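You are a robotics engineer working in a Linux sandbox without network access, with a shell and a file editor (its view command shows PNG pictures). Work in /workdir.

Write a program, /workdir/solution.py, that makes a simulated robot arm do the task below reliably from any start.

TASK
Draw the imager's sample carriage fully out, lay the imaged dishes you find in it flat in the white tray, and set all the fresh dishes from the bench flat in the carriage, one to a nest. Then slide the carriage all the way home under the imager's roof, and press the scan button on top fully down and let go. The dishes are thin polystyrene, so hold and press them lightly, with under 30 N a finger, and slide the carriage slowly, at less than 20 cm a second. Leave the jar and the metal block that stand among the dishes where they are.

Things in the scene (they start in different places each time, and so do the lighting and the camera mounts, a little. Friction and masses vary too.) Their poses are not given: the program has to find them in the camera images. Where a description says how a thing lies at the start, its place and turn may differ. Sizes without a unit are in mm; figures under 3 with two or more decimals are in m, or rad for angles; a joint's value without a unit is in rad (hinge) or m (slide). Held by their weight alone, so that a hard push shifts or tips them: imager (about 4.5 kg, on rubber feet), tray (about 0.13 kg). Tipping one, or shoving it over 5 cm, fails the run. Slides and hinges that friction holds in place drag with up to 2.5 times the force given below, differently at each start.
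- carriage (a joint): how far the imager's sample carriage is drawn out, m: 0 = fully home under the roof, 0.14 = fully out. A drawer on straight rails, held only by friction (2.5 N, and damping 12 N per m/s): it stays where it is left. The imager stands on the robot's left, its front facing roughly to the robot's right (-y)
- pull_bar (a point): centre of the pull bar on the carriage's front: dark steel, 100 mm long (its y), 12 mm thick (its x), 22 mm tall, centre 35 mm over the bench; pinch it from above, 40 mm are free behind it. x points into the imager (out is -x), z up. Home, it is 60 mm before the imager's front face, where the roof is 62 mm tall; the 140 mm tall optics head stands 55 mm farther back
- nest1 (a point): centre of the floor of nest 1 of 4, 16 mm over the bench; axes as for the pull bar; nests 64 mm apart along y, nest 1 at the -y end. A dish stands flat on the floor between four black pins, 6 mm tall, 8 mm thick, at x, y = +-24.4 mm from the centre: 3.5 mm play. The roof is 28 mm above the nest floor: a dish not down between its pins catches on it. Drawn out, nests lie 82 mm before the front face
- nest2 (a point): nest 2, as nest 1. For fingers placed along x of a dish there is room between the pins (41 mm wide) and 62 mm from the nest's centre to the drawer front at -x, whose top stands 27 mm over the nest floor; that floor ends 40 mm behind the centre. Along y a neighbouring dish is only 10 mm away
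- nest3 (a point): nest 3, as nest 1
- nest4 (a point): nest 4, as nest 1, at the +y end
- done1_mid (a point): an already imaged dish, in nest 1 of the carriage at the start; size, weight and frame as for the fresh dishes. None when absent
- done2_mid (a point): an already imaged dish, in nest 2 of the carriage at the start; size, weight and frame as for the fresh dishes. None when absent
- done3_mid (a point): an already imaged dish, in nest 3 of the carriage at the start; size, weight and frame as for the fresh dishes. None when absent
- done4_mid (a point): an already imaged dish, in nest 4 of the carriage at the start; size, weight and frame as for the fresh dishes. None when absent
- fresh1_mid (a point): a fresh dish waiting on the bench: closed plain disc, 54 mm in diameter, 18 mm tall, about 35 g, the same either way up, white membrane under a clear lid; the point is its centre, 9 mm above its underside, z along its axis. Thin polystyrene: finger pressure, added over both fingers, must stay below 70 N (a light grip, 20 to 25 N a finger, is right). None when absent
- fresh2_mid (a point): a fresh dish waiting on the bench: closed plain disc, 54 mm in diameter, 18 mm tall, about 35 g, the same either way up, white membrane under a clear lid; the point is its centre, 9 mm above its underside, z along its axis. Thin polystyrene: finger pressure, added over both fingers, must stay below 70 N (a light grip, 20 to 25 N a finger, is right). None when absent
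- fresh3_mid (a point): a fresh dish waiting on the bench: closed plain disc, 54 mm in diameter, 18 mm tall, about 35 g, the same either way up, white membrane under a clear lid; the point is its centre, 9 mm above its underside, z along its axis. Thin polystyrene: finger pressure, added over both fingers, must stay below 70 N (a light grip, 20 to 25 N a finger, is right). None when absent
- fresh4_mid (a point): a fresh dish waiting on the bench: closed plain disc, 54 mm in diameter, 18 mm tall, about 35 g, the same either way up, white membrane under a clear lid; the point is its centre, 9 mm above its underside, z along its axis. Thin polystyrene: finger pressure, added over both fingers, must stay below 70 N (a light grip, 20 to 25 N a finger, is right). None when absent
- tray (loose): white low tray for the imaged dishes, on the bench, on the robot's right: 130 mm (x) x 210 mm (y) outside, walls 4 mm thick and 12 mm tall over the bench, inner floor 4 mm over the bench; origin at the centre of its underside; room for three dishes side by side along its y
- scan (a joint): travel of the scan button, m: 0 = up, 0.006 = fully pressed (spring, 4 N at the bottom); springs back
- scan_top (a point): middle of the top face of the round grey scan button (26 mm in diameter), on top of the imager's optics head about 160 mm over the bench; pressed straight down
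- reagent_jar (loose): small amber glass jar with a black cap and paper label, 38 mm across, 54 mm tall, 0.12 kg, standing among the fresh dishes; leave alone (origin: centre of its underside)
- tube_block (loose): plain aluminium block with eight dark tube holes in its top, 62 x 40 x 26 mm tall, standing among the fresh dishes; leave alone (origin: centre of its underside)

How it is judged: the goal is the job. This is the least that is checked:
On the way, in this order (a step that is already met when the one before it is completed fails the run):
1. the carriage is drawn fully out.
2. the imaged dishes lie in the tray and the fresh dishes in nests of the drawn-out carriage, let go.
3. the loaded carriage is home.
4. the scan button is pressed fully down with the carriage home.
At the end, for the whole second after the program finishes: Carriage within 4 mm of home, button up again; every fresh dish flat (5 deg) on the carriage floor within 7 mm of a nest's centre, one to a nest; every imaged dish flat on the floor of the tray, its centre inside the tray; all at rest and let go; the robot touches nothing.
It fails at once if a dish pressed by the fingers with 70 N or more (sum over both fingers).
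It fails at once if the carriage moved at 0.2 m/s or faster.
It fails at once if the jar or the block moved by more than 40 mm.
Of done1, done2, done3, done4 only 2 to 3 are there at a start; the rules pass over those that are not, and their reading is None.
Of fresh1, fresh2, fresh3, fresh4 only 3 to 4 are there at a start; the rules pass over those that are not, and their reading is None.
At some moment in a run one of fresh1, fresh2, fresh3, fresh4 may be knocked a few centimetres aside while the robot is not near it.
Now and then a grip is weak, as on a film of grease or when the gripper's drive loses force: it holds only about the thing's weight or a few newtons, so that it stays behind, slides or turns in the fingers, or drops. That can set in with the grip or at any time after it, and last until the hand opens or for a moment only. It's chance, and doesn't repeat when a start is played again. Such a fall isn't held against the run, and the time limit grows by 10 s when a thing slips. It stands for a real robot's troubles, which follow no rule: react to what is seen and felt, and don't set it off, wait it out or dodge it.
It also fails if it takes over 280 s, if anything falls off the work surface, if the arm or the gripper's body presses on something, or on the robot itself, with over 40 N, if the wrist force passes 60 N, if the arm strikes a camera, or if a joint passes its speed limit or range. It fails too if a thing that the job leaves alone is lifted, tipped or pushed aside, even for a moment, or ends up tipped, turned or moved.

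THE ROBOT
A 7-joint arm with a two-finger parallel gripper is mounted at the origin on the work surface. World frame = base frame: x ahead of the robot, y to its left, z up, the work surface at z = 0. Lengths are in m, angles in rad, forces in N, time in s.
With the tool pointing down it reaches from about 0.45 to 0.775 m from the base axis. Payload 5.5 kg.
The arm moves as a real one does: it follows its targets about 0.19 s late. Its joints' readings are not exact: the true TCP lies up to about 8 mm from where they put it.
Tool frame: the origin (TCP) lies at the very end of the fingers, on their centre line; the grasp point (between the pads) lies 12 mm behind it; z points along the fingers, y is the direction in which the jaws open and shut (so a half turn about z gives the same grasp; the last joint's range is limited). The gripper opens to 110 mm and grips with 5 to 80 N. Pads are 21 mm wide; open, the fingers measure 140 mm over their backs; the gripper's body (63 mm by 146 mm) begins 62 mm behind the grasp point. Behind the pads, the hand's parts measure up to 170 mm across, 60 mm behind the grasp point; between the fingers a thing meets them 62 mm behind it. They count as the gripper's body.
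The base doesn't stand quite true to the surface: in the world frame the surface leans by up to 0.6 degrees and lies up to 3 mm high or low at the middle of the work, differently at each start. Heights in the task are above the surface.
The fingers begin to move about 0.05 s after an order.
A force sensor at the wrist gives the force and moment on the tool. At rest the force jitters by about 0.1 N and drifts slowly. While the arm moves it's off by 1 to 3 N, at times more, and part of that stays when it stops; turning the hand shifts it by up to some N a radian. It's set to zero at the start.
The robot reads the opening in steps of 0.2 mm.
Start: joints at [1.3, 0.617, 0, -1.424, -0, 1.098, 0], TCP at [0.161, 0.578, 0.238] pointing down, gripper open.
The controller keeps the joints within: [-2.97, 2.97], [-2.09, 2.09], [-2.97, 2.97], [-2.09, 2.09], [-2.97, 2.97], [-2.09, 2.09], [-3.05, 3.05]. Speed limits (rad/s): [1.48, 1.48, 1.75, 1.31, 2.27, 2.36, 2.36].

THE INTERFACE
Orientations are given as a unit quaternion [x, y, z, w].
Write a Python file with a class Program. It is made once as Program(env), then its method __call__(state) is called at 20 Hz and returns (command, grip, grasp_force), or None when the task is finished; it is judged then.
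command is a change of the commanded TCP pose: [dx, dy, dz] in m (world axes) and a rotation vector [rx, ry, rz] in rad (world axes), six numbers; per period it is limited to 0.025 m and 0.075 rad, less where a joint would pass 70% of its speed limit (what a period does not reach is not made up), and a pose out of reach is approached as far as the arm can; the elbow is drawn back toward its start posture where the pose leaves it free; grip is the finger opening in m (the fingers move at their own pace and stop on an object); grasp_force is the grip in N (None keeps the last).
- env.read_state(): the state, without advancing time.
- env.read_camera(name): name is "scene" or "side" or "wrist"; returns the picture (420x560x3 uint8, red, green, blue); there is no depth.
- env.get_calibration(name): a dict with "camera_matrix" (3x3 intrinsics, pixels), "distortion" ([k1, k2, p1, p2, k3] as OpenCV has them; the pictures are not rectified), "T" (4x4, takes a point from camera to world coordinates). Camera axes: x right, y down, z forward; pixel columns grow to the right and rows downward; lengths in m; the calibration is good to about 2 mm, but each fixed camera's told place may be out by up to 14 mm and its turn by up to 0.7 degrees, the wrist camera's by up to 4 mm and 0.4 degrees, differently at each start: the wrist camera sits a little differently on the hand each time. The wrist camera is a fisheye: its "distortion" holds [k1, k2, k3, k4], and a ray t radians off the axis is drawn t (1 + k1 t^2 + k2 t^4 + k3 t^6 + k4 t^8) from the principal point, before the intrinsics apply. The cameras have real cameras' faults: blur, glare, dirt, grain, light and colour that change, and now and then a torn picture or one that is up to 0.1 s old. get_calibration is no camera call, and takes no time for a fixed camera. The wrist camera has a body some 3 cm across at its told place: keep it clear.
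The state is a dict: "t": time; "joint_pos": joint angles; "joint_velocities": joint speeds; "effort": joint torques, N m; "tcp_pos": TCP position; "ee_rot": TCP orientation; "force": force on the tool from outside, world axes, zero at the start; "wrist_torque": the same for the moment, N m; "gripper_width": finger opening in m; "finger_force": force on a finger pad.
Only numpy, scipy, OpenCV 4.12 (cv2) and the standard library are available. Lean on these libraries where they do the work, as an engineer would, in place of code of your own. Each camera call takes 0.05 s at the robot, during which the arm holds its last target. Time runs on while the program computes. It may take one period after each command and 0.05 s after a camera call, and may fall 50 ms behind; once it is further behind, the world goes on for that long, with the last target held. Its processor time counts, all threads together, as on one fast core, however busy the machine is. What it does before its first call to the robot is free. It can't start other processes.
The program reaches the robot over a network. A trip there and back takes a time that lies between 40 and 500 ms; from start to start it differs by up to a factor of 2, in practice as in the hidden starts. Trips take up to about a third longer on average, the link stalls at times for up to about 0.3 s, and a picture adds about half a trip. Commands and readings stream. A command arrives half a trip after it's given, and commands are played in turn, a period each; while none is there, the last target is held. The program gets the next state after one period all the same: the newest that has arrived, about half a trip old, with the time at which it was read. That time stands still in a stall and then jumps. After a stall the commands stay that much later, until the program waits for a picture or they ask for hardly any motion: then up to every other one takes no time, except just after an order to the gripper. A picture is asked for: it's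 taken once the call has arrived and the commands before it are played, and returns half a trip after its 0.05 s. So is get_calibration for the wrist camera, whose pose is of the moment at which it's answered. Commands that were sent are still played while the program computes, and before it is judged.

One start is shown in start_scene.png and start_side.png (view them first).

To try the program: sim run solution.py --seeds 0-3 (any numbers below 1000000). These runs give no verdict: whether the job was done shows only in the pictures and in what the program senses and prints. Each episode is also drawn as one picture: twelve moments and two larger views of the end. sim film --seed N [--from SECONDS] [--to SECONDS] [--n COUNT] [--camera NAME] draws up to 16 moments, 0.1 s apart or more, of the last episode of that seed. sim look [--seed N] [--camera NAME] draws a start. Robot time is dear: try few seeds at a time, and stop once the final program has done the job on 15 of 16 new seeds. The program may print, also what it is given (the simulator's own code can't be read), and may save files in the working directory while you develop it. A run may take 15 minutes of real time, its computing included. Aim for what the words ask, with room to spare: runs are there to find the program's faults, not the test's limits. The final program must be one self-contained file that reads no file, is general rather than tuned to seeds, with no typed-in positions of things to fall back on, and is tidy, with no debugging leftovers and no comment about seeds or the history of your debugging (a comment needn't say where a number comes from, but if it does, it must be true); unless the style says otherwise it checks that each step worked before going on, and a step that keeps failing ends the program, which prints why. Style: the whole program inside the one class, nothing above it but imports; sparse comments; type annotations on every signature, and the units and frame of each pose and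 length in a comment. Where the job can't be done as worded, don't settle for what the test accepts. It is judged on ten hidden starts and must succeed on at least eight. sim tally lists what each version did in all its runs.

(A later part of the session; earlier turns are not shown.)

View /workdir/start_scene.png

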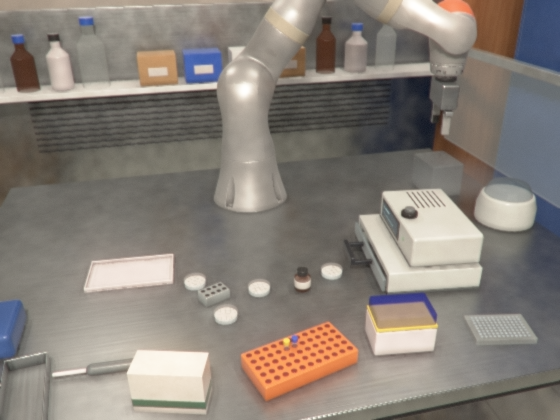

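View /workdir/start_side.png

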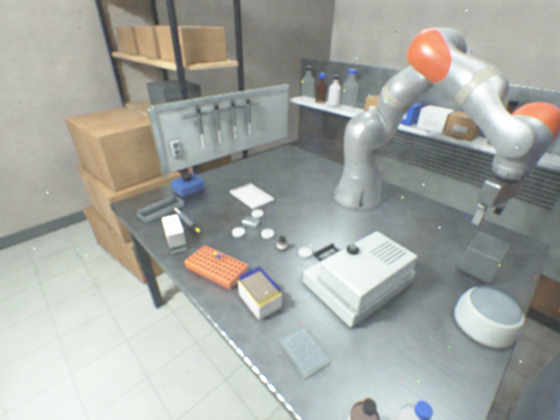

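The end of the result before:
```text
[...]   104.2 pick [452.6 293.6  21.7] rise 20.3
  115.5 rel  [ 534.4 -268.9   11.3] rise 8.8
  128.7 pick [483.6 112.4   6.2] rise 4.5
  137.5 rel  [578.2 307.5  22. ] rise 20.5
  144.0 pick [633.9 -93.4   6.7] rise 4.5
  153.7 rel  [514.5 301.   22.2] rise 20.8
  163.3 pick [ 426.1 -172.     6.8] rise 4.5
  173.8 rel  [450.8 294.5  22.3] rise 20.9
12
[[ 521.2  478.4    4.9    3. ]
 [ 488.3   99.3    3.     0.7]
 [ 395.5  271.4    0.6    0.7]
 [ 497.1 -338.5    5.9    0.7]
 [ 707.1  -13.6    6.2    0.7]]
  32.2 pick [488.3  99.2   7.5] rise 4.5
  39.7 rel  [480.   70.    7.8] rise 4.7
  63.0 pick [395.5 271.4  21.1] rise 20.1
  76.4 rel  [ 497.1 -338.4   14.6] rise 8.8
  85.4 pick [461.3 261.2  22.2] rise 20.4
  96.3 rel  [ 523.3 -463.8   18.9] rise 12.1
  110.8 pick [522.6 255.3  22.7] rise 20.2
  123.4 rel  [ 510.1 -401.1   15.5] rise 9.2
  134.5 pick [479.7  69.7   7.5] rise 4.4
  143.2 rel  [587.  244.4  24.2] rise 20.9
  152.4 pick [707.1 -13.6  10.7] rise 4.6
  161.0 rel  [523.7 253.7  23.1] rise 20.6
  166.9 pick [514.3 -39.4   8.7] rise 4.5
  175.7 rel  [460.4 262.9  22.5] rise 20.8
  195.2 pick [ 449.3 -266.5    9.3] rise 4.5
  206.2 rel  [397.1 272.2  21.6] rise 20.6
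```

```bash
cd /workdir && md5sum solution.py && sim run solution.py --seeds 100-103
```

```text
81c7ce0bfaa60f991d3543e1df2aab46  solution.py
seed 100: ran (197.82 s, 2.53 s of it while the program computed)
  peaks (forces smoothed over 0.04 s; joint_speed as a share of its limit): {'wrist_N': 18.64, 'joint_speed': 0.6}
  printed:
    The grip feels weak; gripping again.
    Done: dishes swapped, carriage home, scan button pressed.
seed 101: ran (174.95 s, 2.52 s of it while the program computed)
  peaks (forces smoothed over 0.04 s; joint_speed as a share of its limit): {'wrist_N': 15.7, 'joint_speed': 0.6}
  printed:
    Done: dishes swapped, carriage home, scan button pressed.
seed 102: ran (212.63 s, 2.57 s of it while the program computed)
  peaks (forces smoothed over 0.04 s; joint_speed as a share of its limit): {'wrist_N': 16.74, 'joint_speed': 0.61}
  printed:
    A dish did not land as expected; checking it.
    The dish is not in the fingers.
    Done: dishes swapped, carriage home, scan button pressed.
seed 103: ran (192.78 s, 2.49 s of it while the program computed)
  peaks (forces smoothed over 0.04 s; joint_speed as a share of its limit): {'wrist_N': 15.99, 'joint_speed': 0.6}
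  printed:
    A dish did not land as expected; checking it.
    A dish did not land as expected; checking it.
    Done: dishes swapped, carriage home, scan button pressed.
seed 100 drawn, picture: /workdir/pics/film_34_100.png
seed 101 drawn, picture: /workdir/pics/film_34_101.png
seed 102 drawn, picture: /workdir/pics/film_34_102.png
seed 103 drawn, picture: /workdir/pics/film_34_103.png
4 run
```

View /workdir/pics/film_34_100.png

View /workdir/pics/film_34_101.png

View /workdir/pics/film_34_102.png

View /workdir/pics/film_34_103.png

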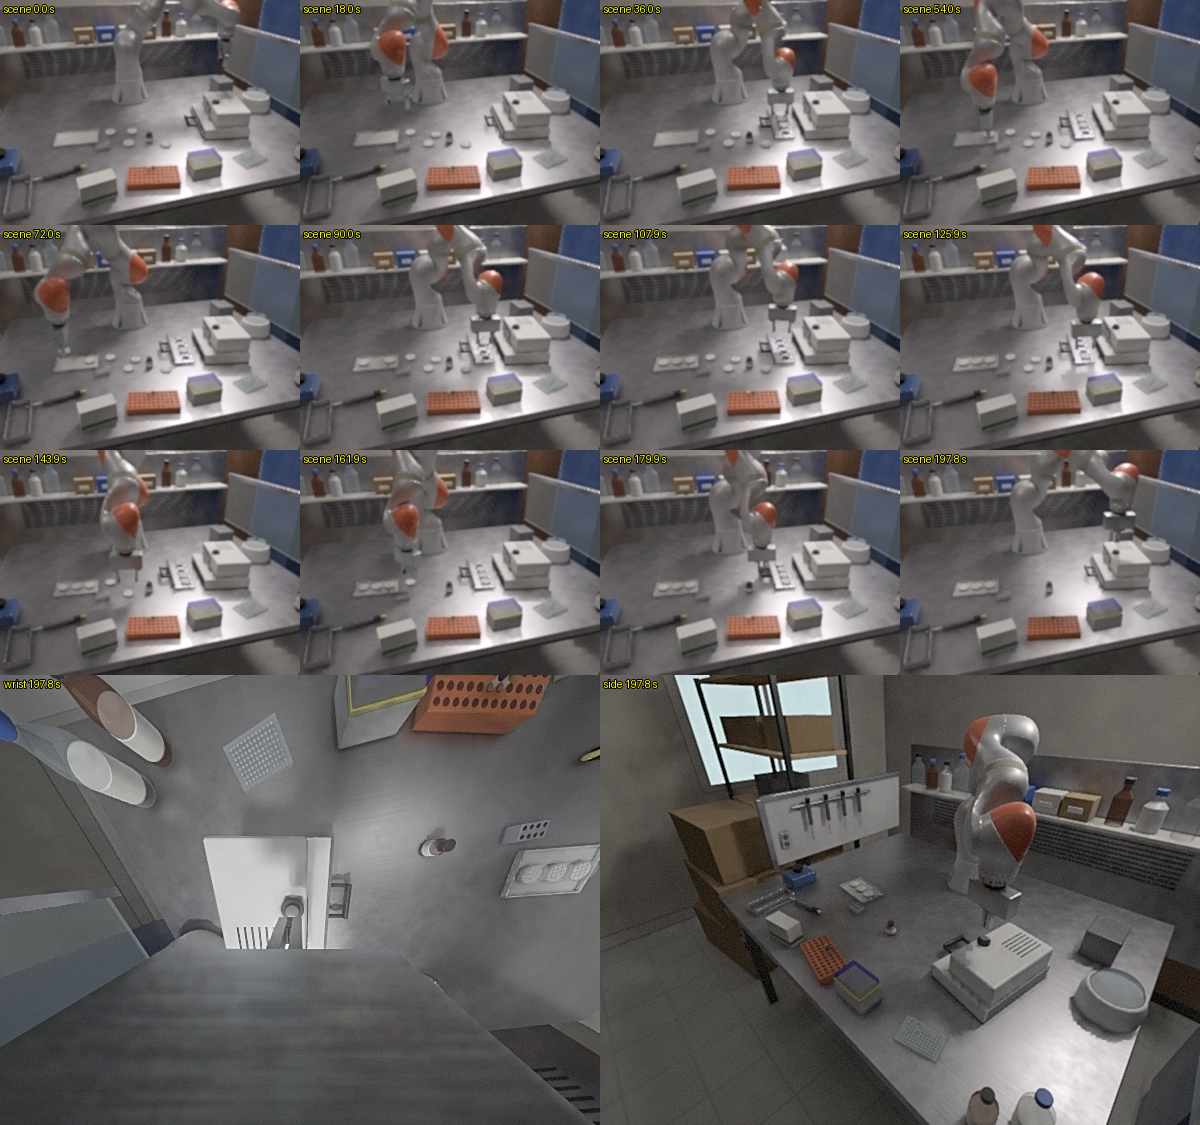

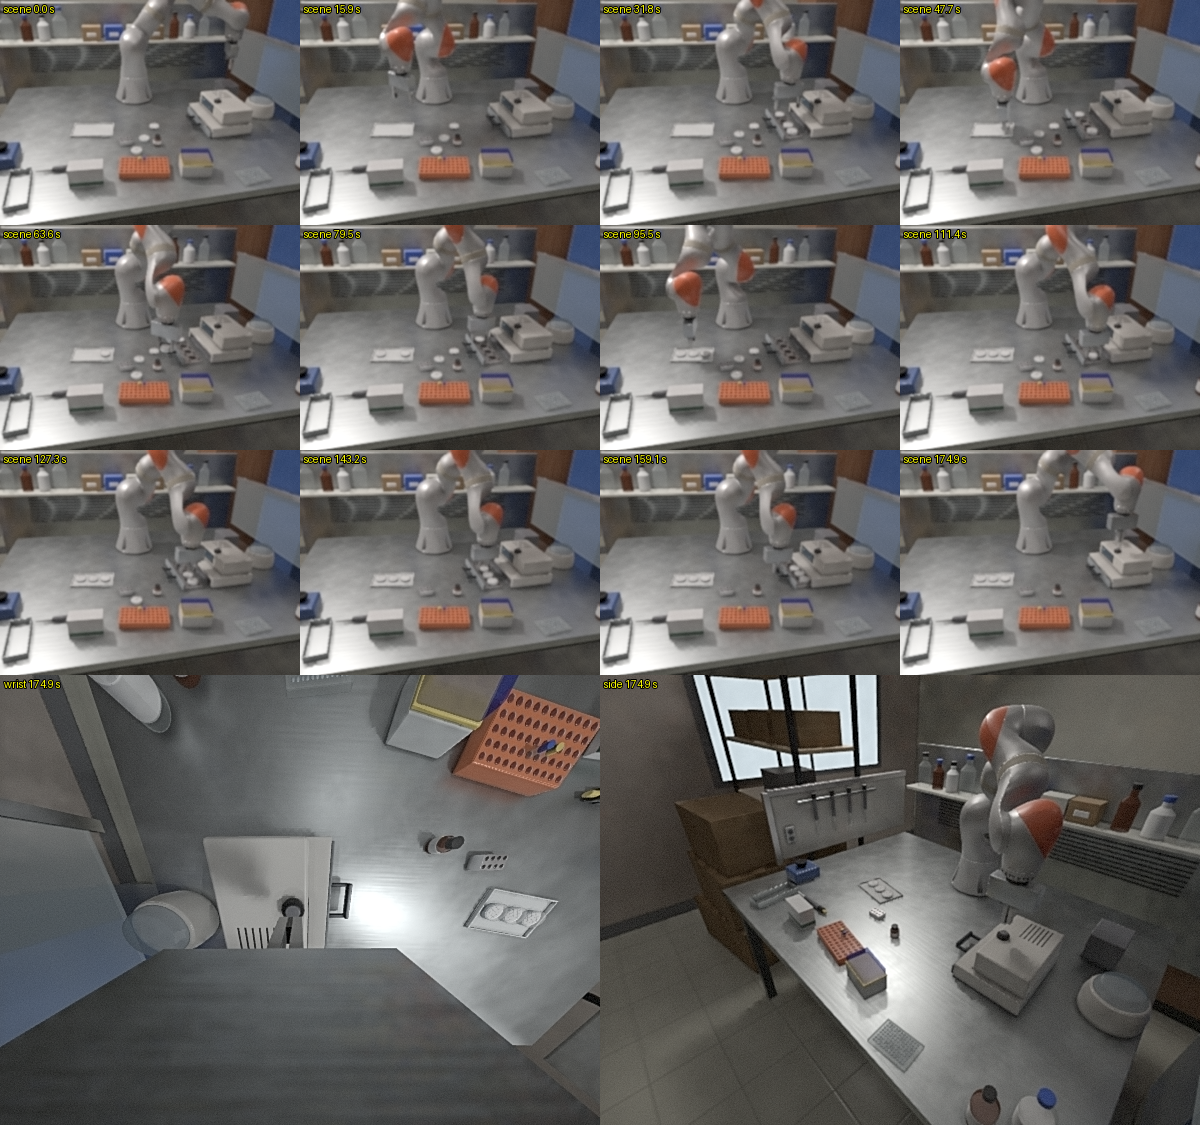

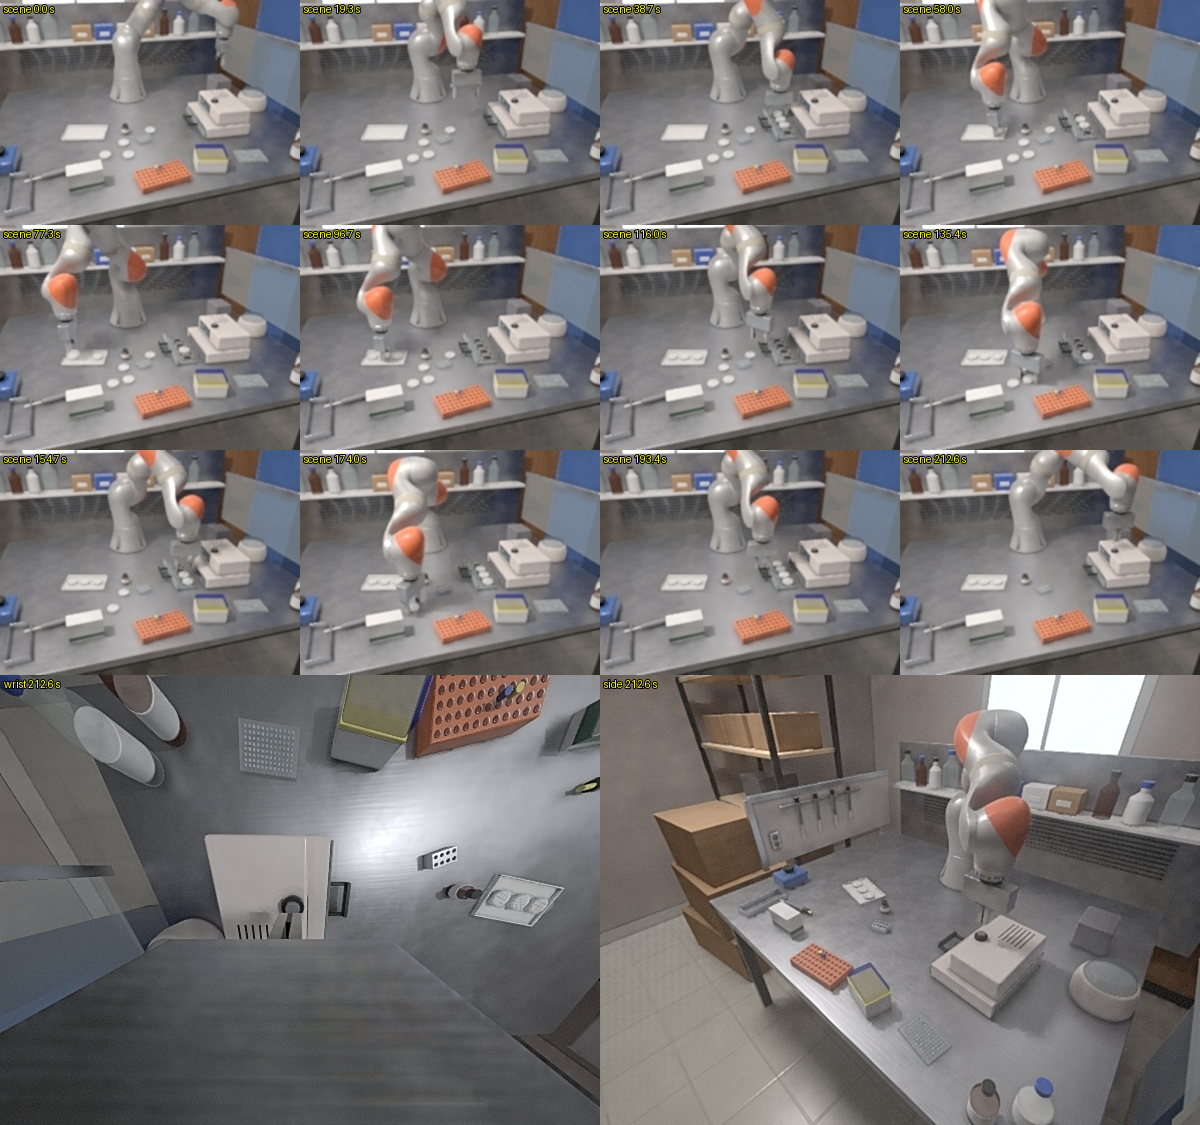

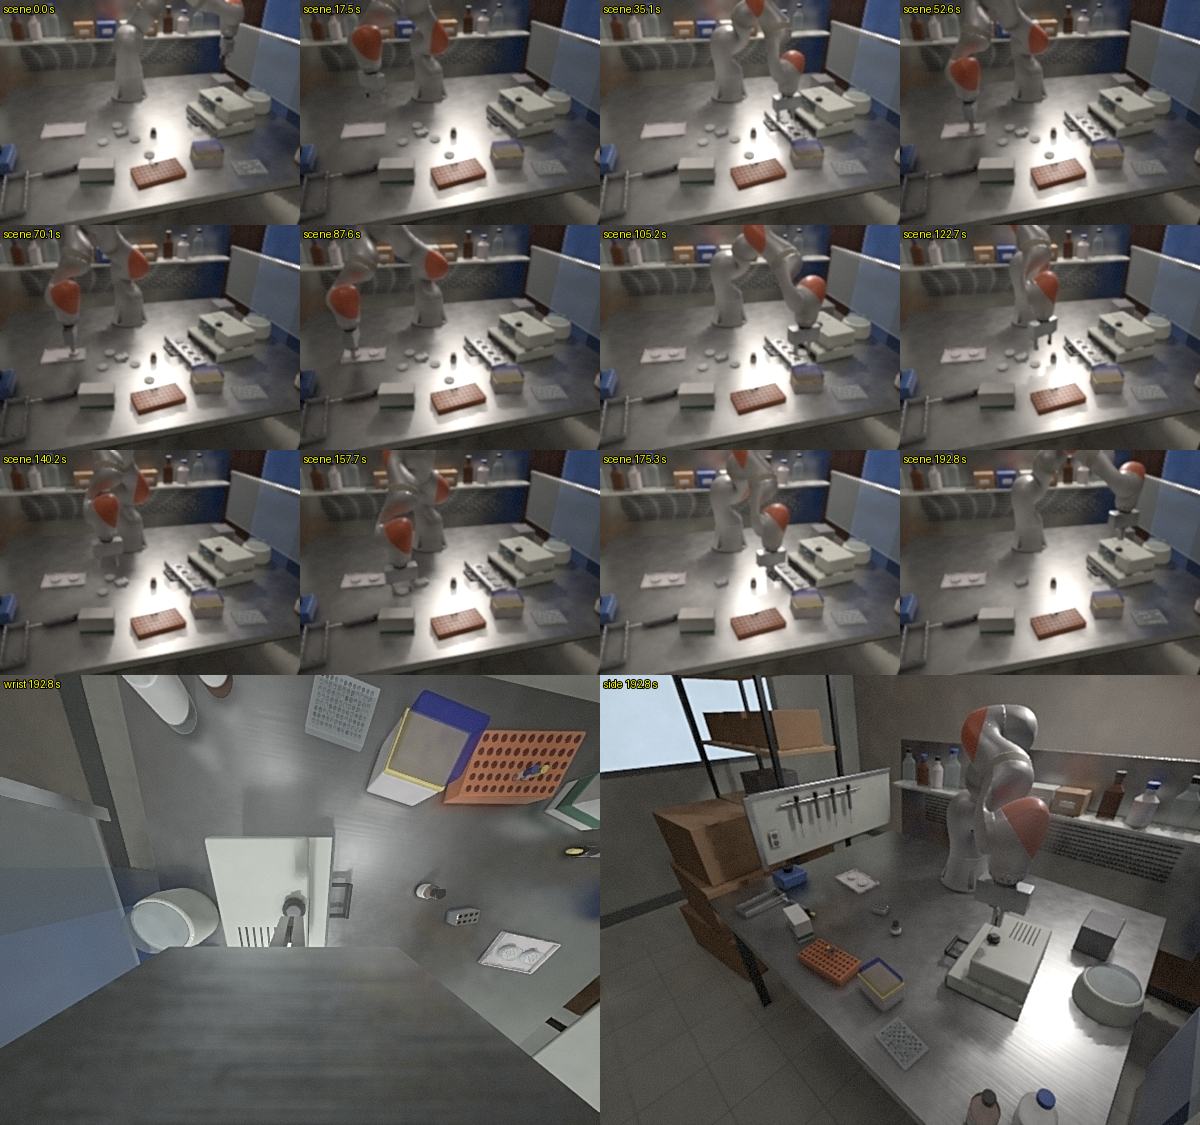

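```bash
cd /workdir && sim run solution.py --seeds 104-107; sim tally | tail -2
```

```text
seed 104: ran (164.66 s, 2.6 s of it while the program computed)
  peaks (forces smoothed over 0.04 s; joint_speed as a share of its limit): {'wrist_N': 16.28, 'joint_speed': 0.57}
  printed:
    Done: dishes swapped, carriage home, scan button pressed.
seed 105: ran (199.32 s, 2.57 s of it while the program computed)
  peaks (forces smoothed over 0.04 s; joint_speed as a share of its limit): {'wrist_N': 22.24, 'joint_speed': 0.58}
  printed:
    A dish did not land as expected; checking it.
    The dish is not in the fingers.
    Done: dishes swapped, carriage home, scan button pressed.
seed 106: ran (180.38 s, 2.52 s of it while the program computed)
  peaks (forces smoothed over 0.04 s; joint_speed as a share of its limit): {'wrist_N': 16.08, 'joint_speed': 0.65}
  printed:
    Done: dishes swapped, carriage home, scan button pressed.
seed 107: ran (166.09 s, 2.61 s of it while the program computed)
  peaks (forces smoothed over 0.04 s; joint_speed as a share of its limit): {'wrist_N': 15.46, 'joint_speed': 0.61}
  printed:
    Done: dishes swapped, carriage home, scan button pressed.
seed 104 drawn, picture: /workdir/pics/film_38_104.png
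seed 105 drawn, picture: /workdir/pics/film_38_105.png
seed 106 drawn, picture: /workdir/pics/film_38_106.png
seed 107 drawn, picture: /workdir/pics/film_38_107.png
4 run
version 13, dev/prog.py: 3 runs, on seeds 7-9; peak wrist force 16 N, highest fall 0 mm, largest shift of a thing to be left alone 0 mm
version 14, solution.py as it stands: 8 runs, on seeds 100-107; peak wrist force 22 N, highest fall 0 mm, largest shift of a thing to be left alone 1 mm
```

View /workdir/pics/film_38_104.png

View /workdir/pics/film_38_105.png

View /workdir/pics/film_38_106.png

View /workdir/pics/film_38_107.png

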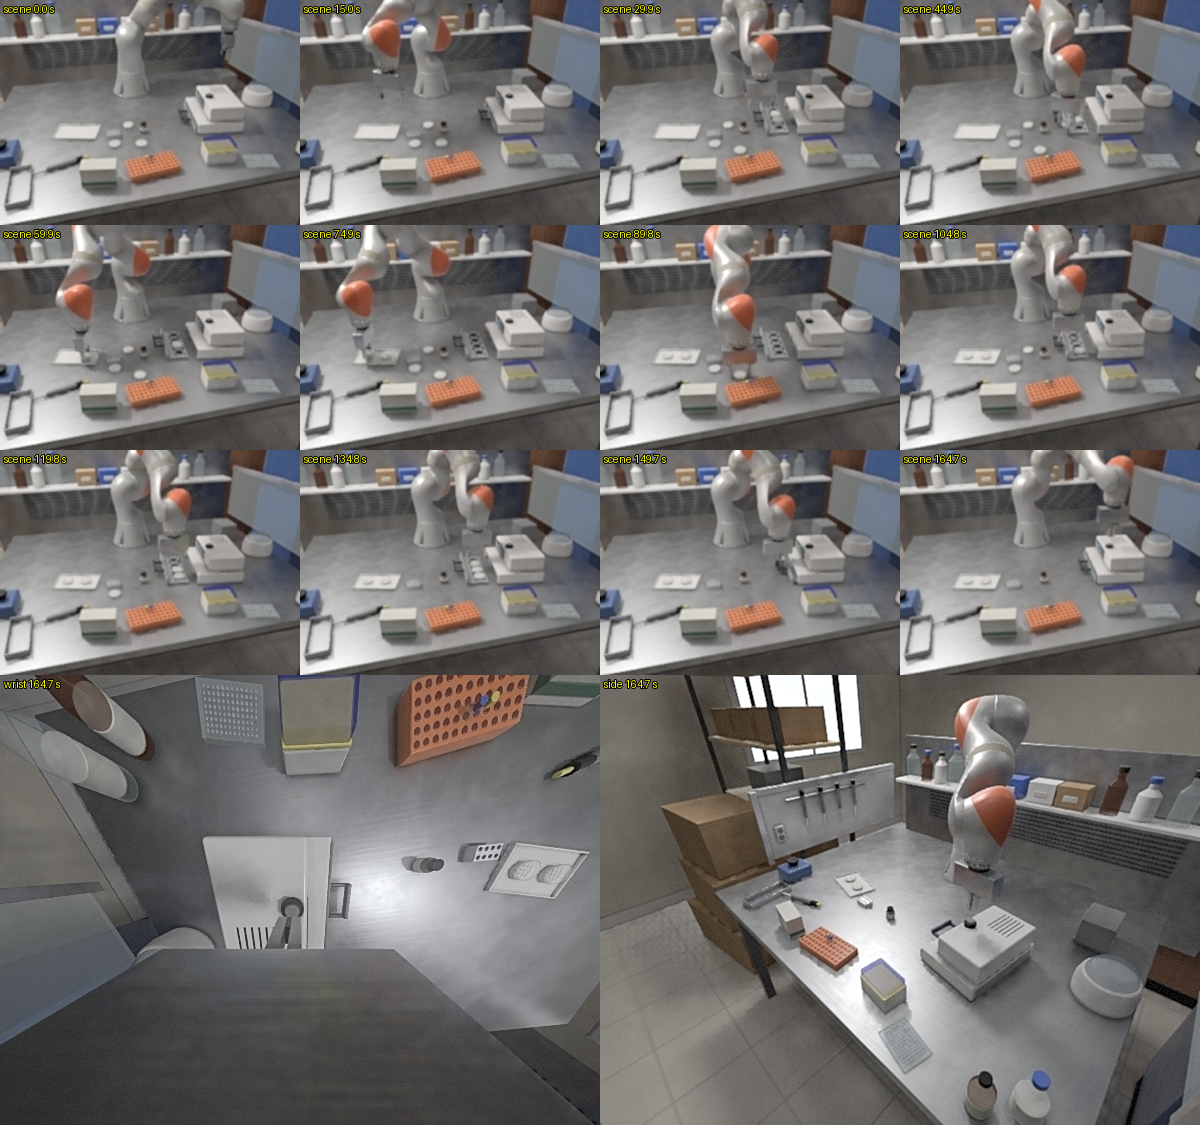

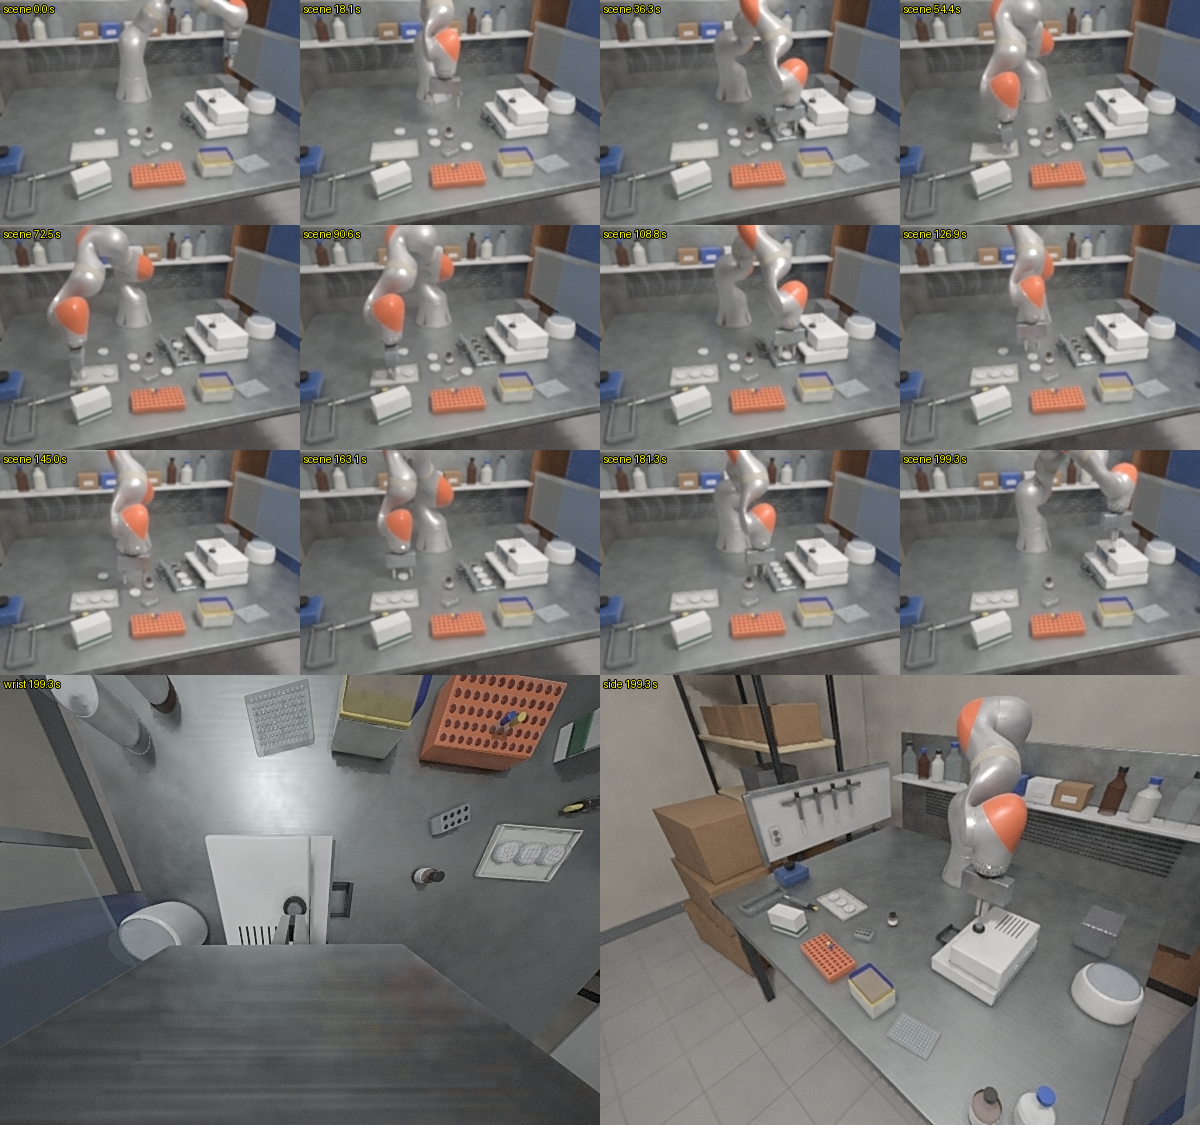

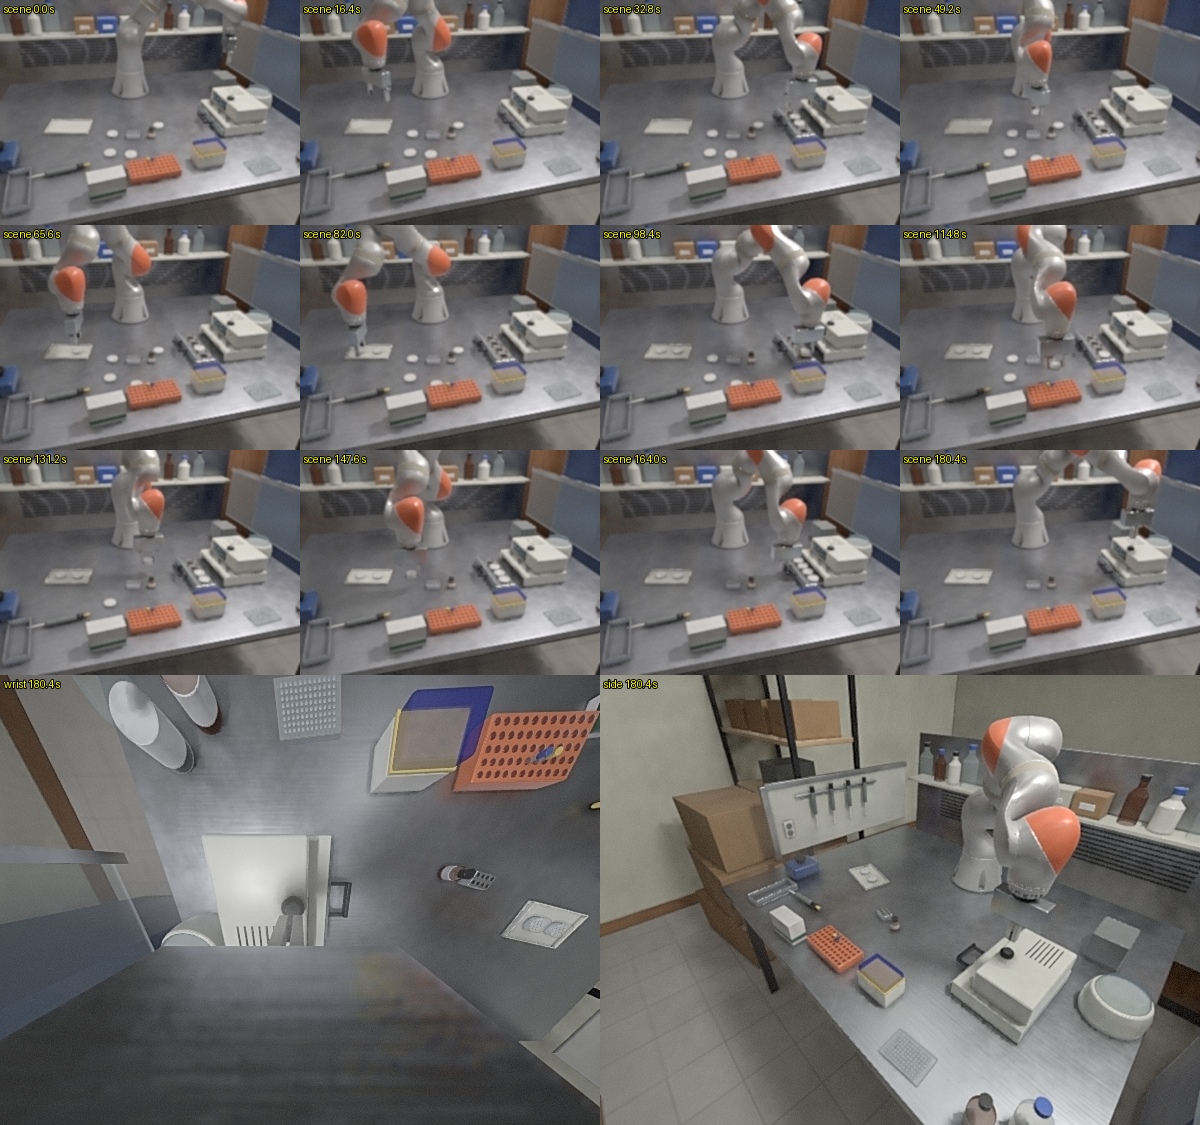

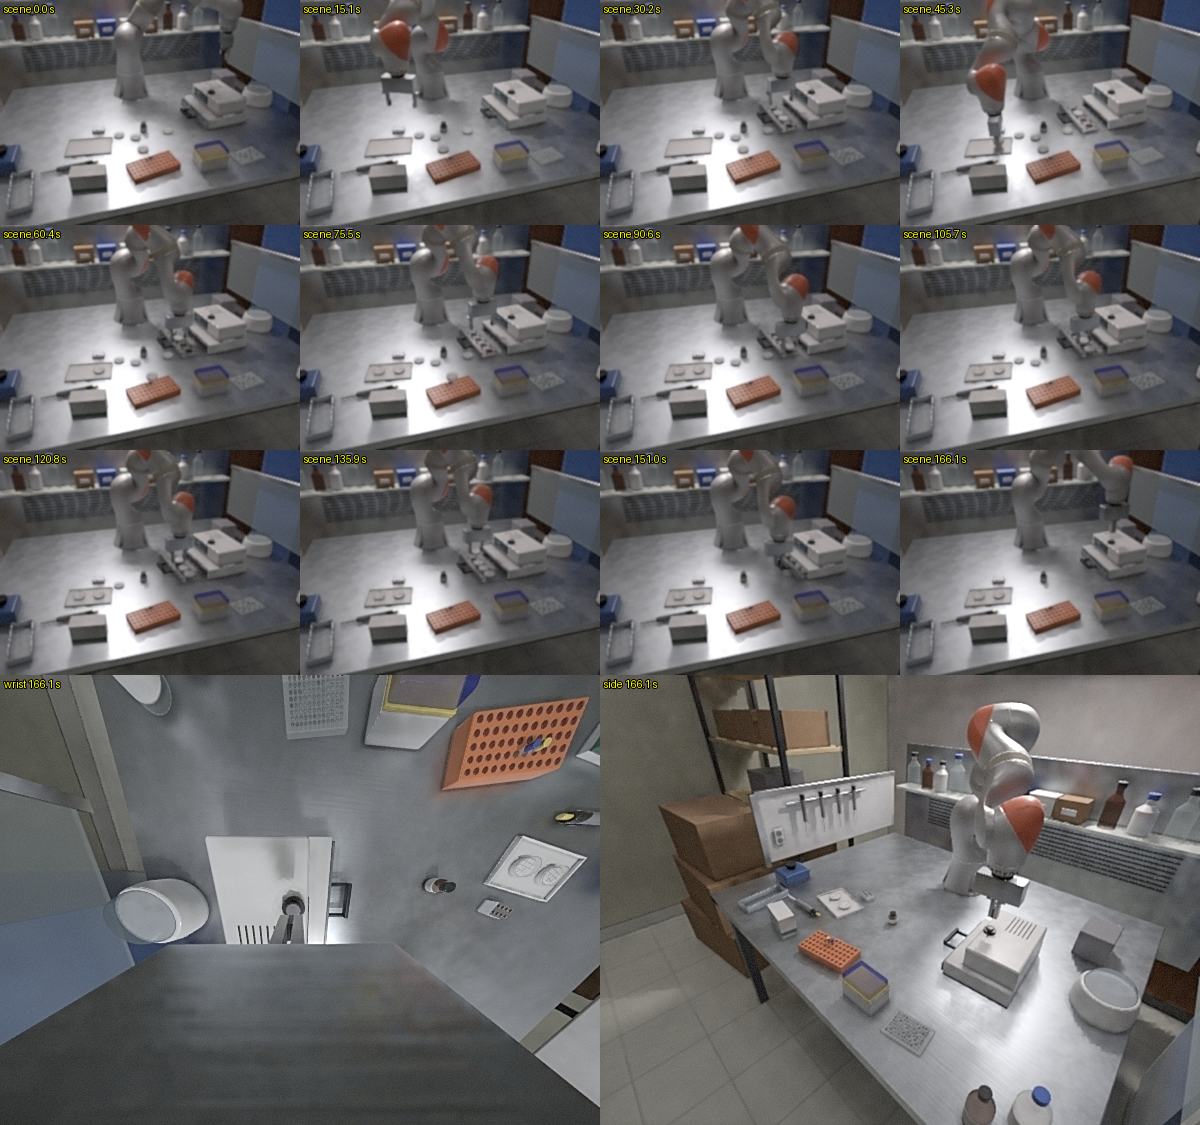

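```bash
cd /workdir && sim run solution.py --seeds 108-111; sim tally | tail -1
```

```text
seed 108: ran (223.82 s, 2.53 s of it while the program computed)
  peaks (forces smoothed over 0.04 s; joint_speed as a share of its limit): {'wrist_N': 17.69, 'joint_speed': 0.6}
  printed:
    A dish did not land as expected; checking it.
    A dish did not land as expected; checking it.
    A dish did not land as expected; checking it.
    Done: dishes swapped, carriage home, scan button pressed.
seed 109: ran (196.57 s, 2.6 s of it while the program computed)
  peaks (forces smoothed over 0.04 s; joint_speed as a share of its limit): {'wrist_N': 15.73, 'joint_speed': 0.6}
  printed:
    A dish did not land as expected; checking it.
    A dish did not land as expected; checking it.
    Done: dishes swapped, carriage home, scan button pressed.
seed 110: ran (195.7 s, 2.58 s of it while the program computed)
  peaks (forces smoothed over 0.04 s; joint_speed as a share of its limit): {'wrist_N': 18.96, 'joint_speed': 0.64}
  printed:
    The grip feels weak; gripping again.
    A dish did not land as expected; checking it.
    Done: dishes swapped, carriage home, scan button pressed.
seed 111: ran (192.25 s, 2.56 s of it while the program computed)
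  peaks (forces smoothed over 0.04 s; joint_speed as a share of its limit): {'wrist_N': 20.7, 'joint_speed': 0.6}
  printed:
    The grip feels weak; gripping again.
    Done: dishes swapped, carriage home, scan button pressed.
seed 108 drawn, picture: /workdir/pics/film_42_108.png
seed 109 drawn, picture: /workdir/pics/film_42_109.png
seed 110 drawn, picture: /workdir/pics/film_42_110.png
seed 111 drawn, picture: /workdir/pics/film_42_111.png
4 run
version 14, solution.py as it stands: 12 runs, on seeds 100-111; peak wrist force 22 N, highest fall 0 mm, largest shift of a thing to be left alone 1 mm
```

View /workdir/pics/film_42_108.png

View /workdir/pics/film_42_109.png

View /workdir/pics/film_42_110.png

View /workdir/pics/film_42_111.png

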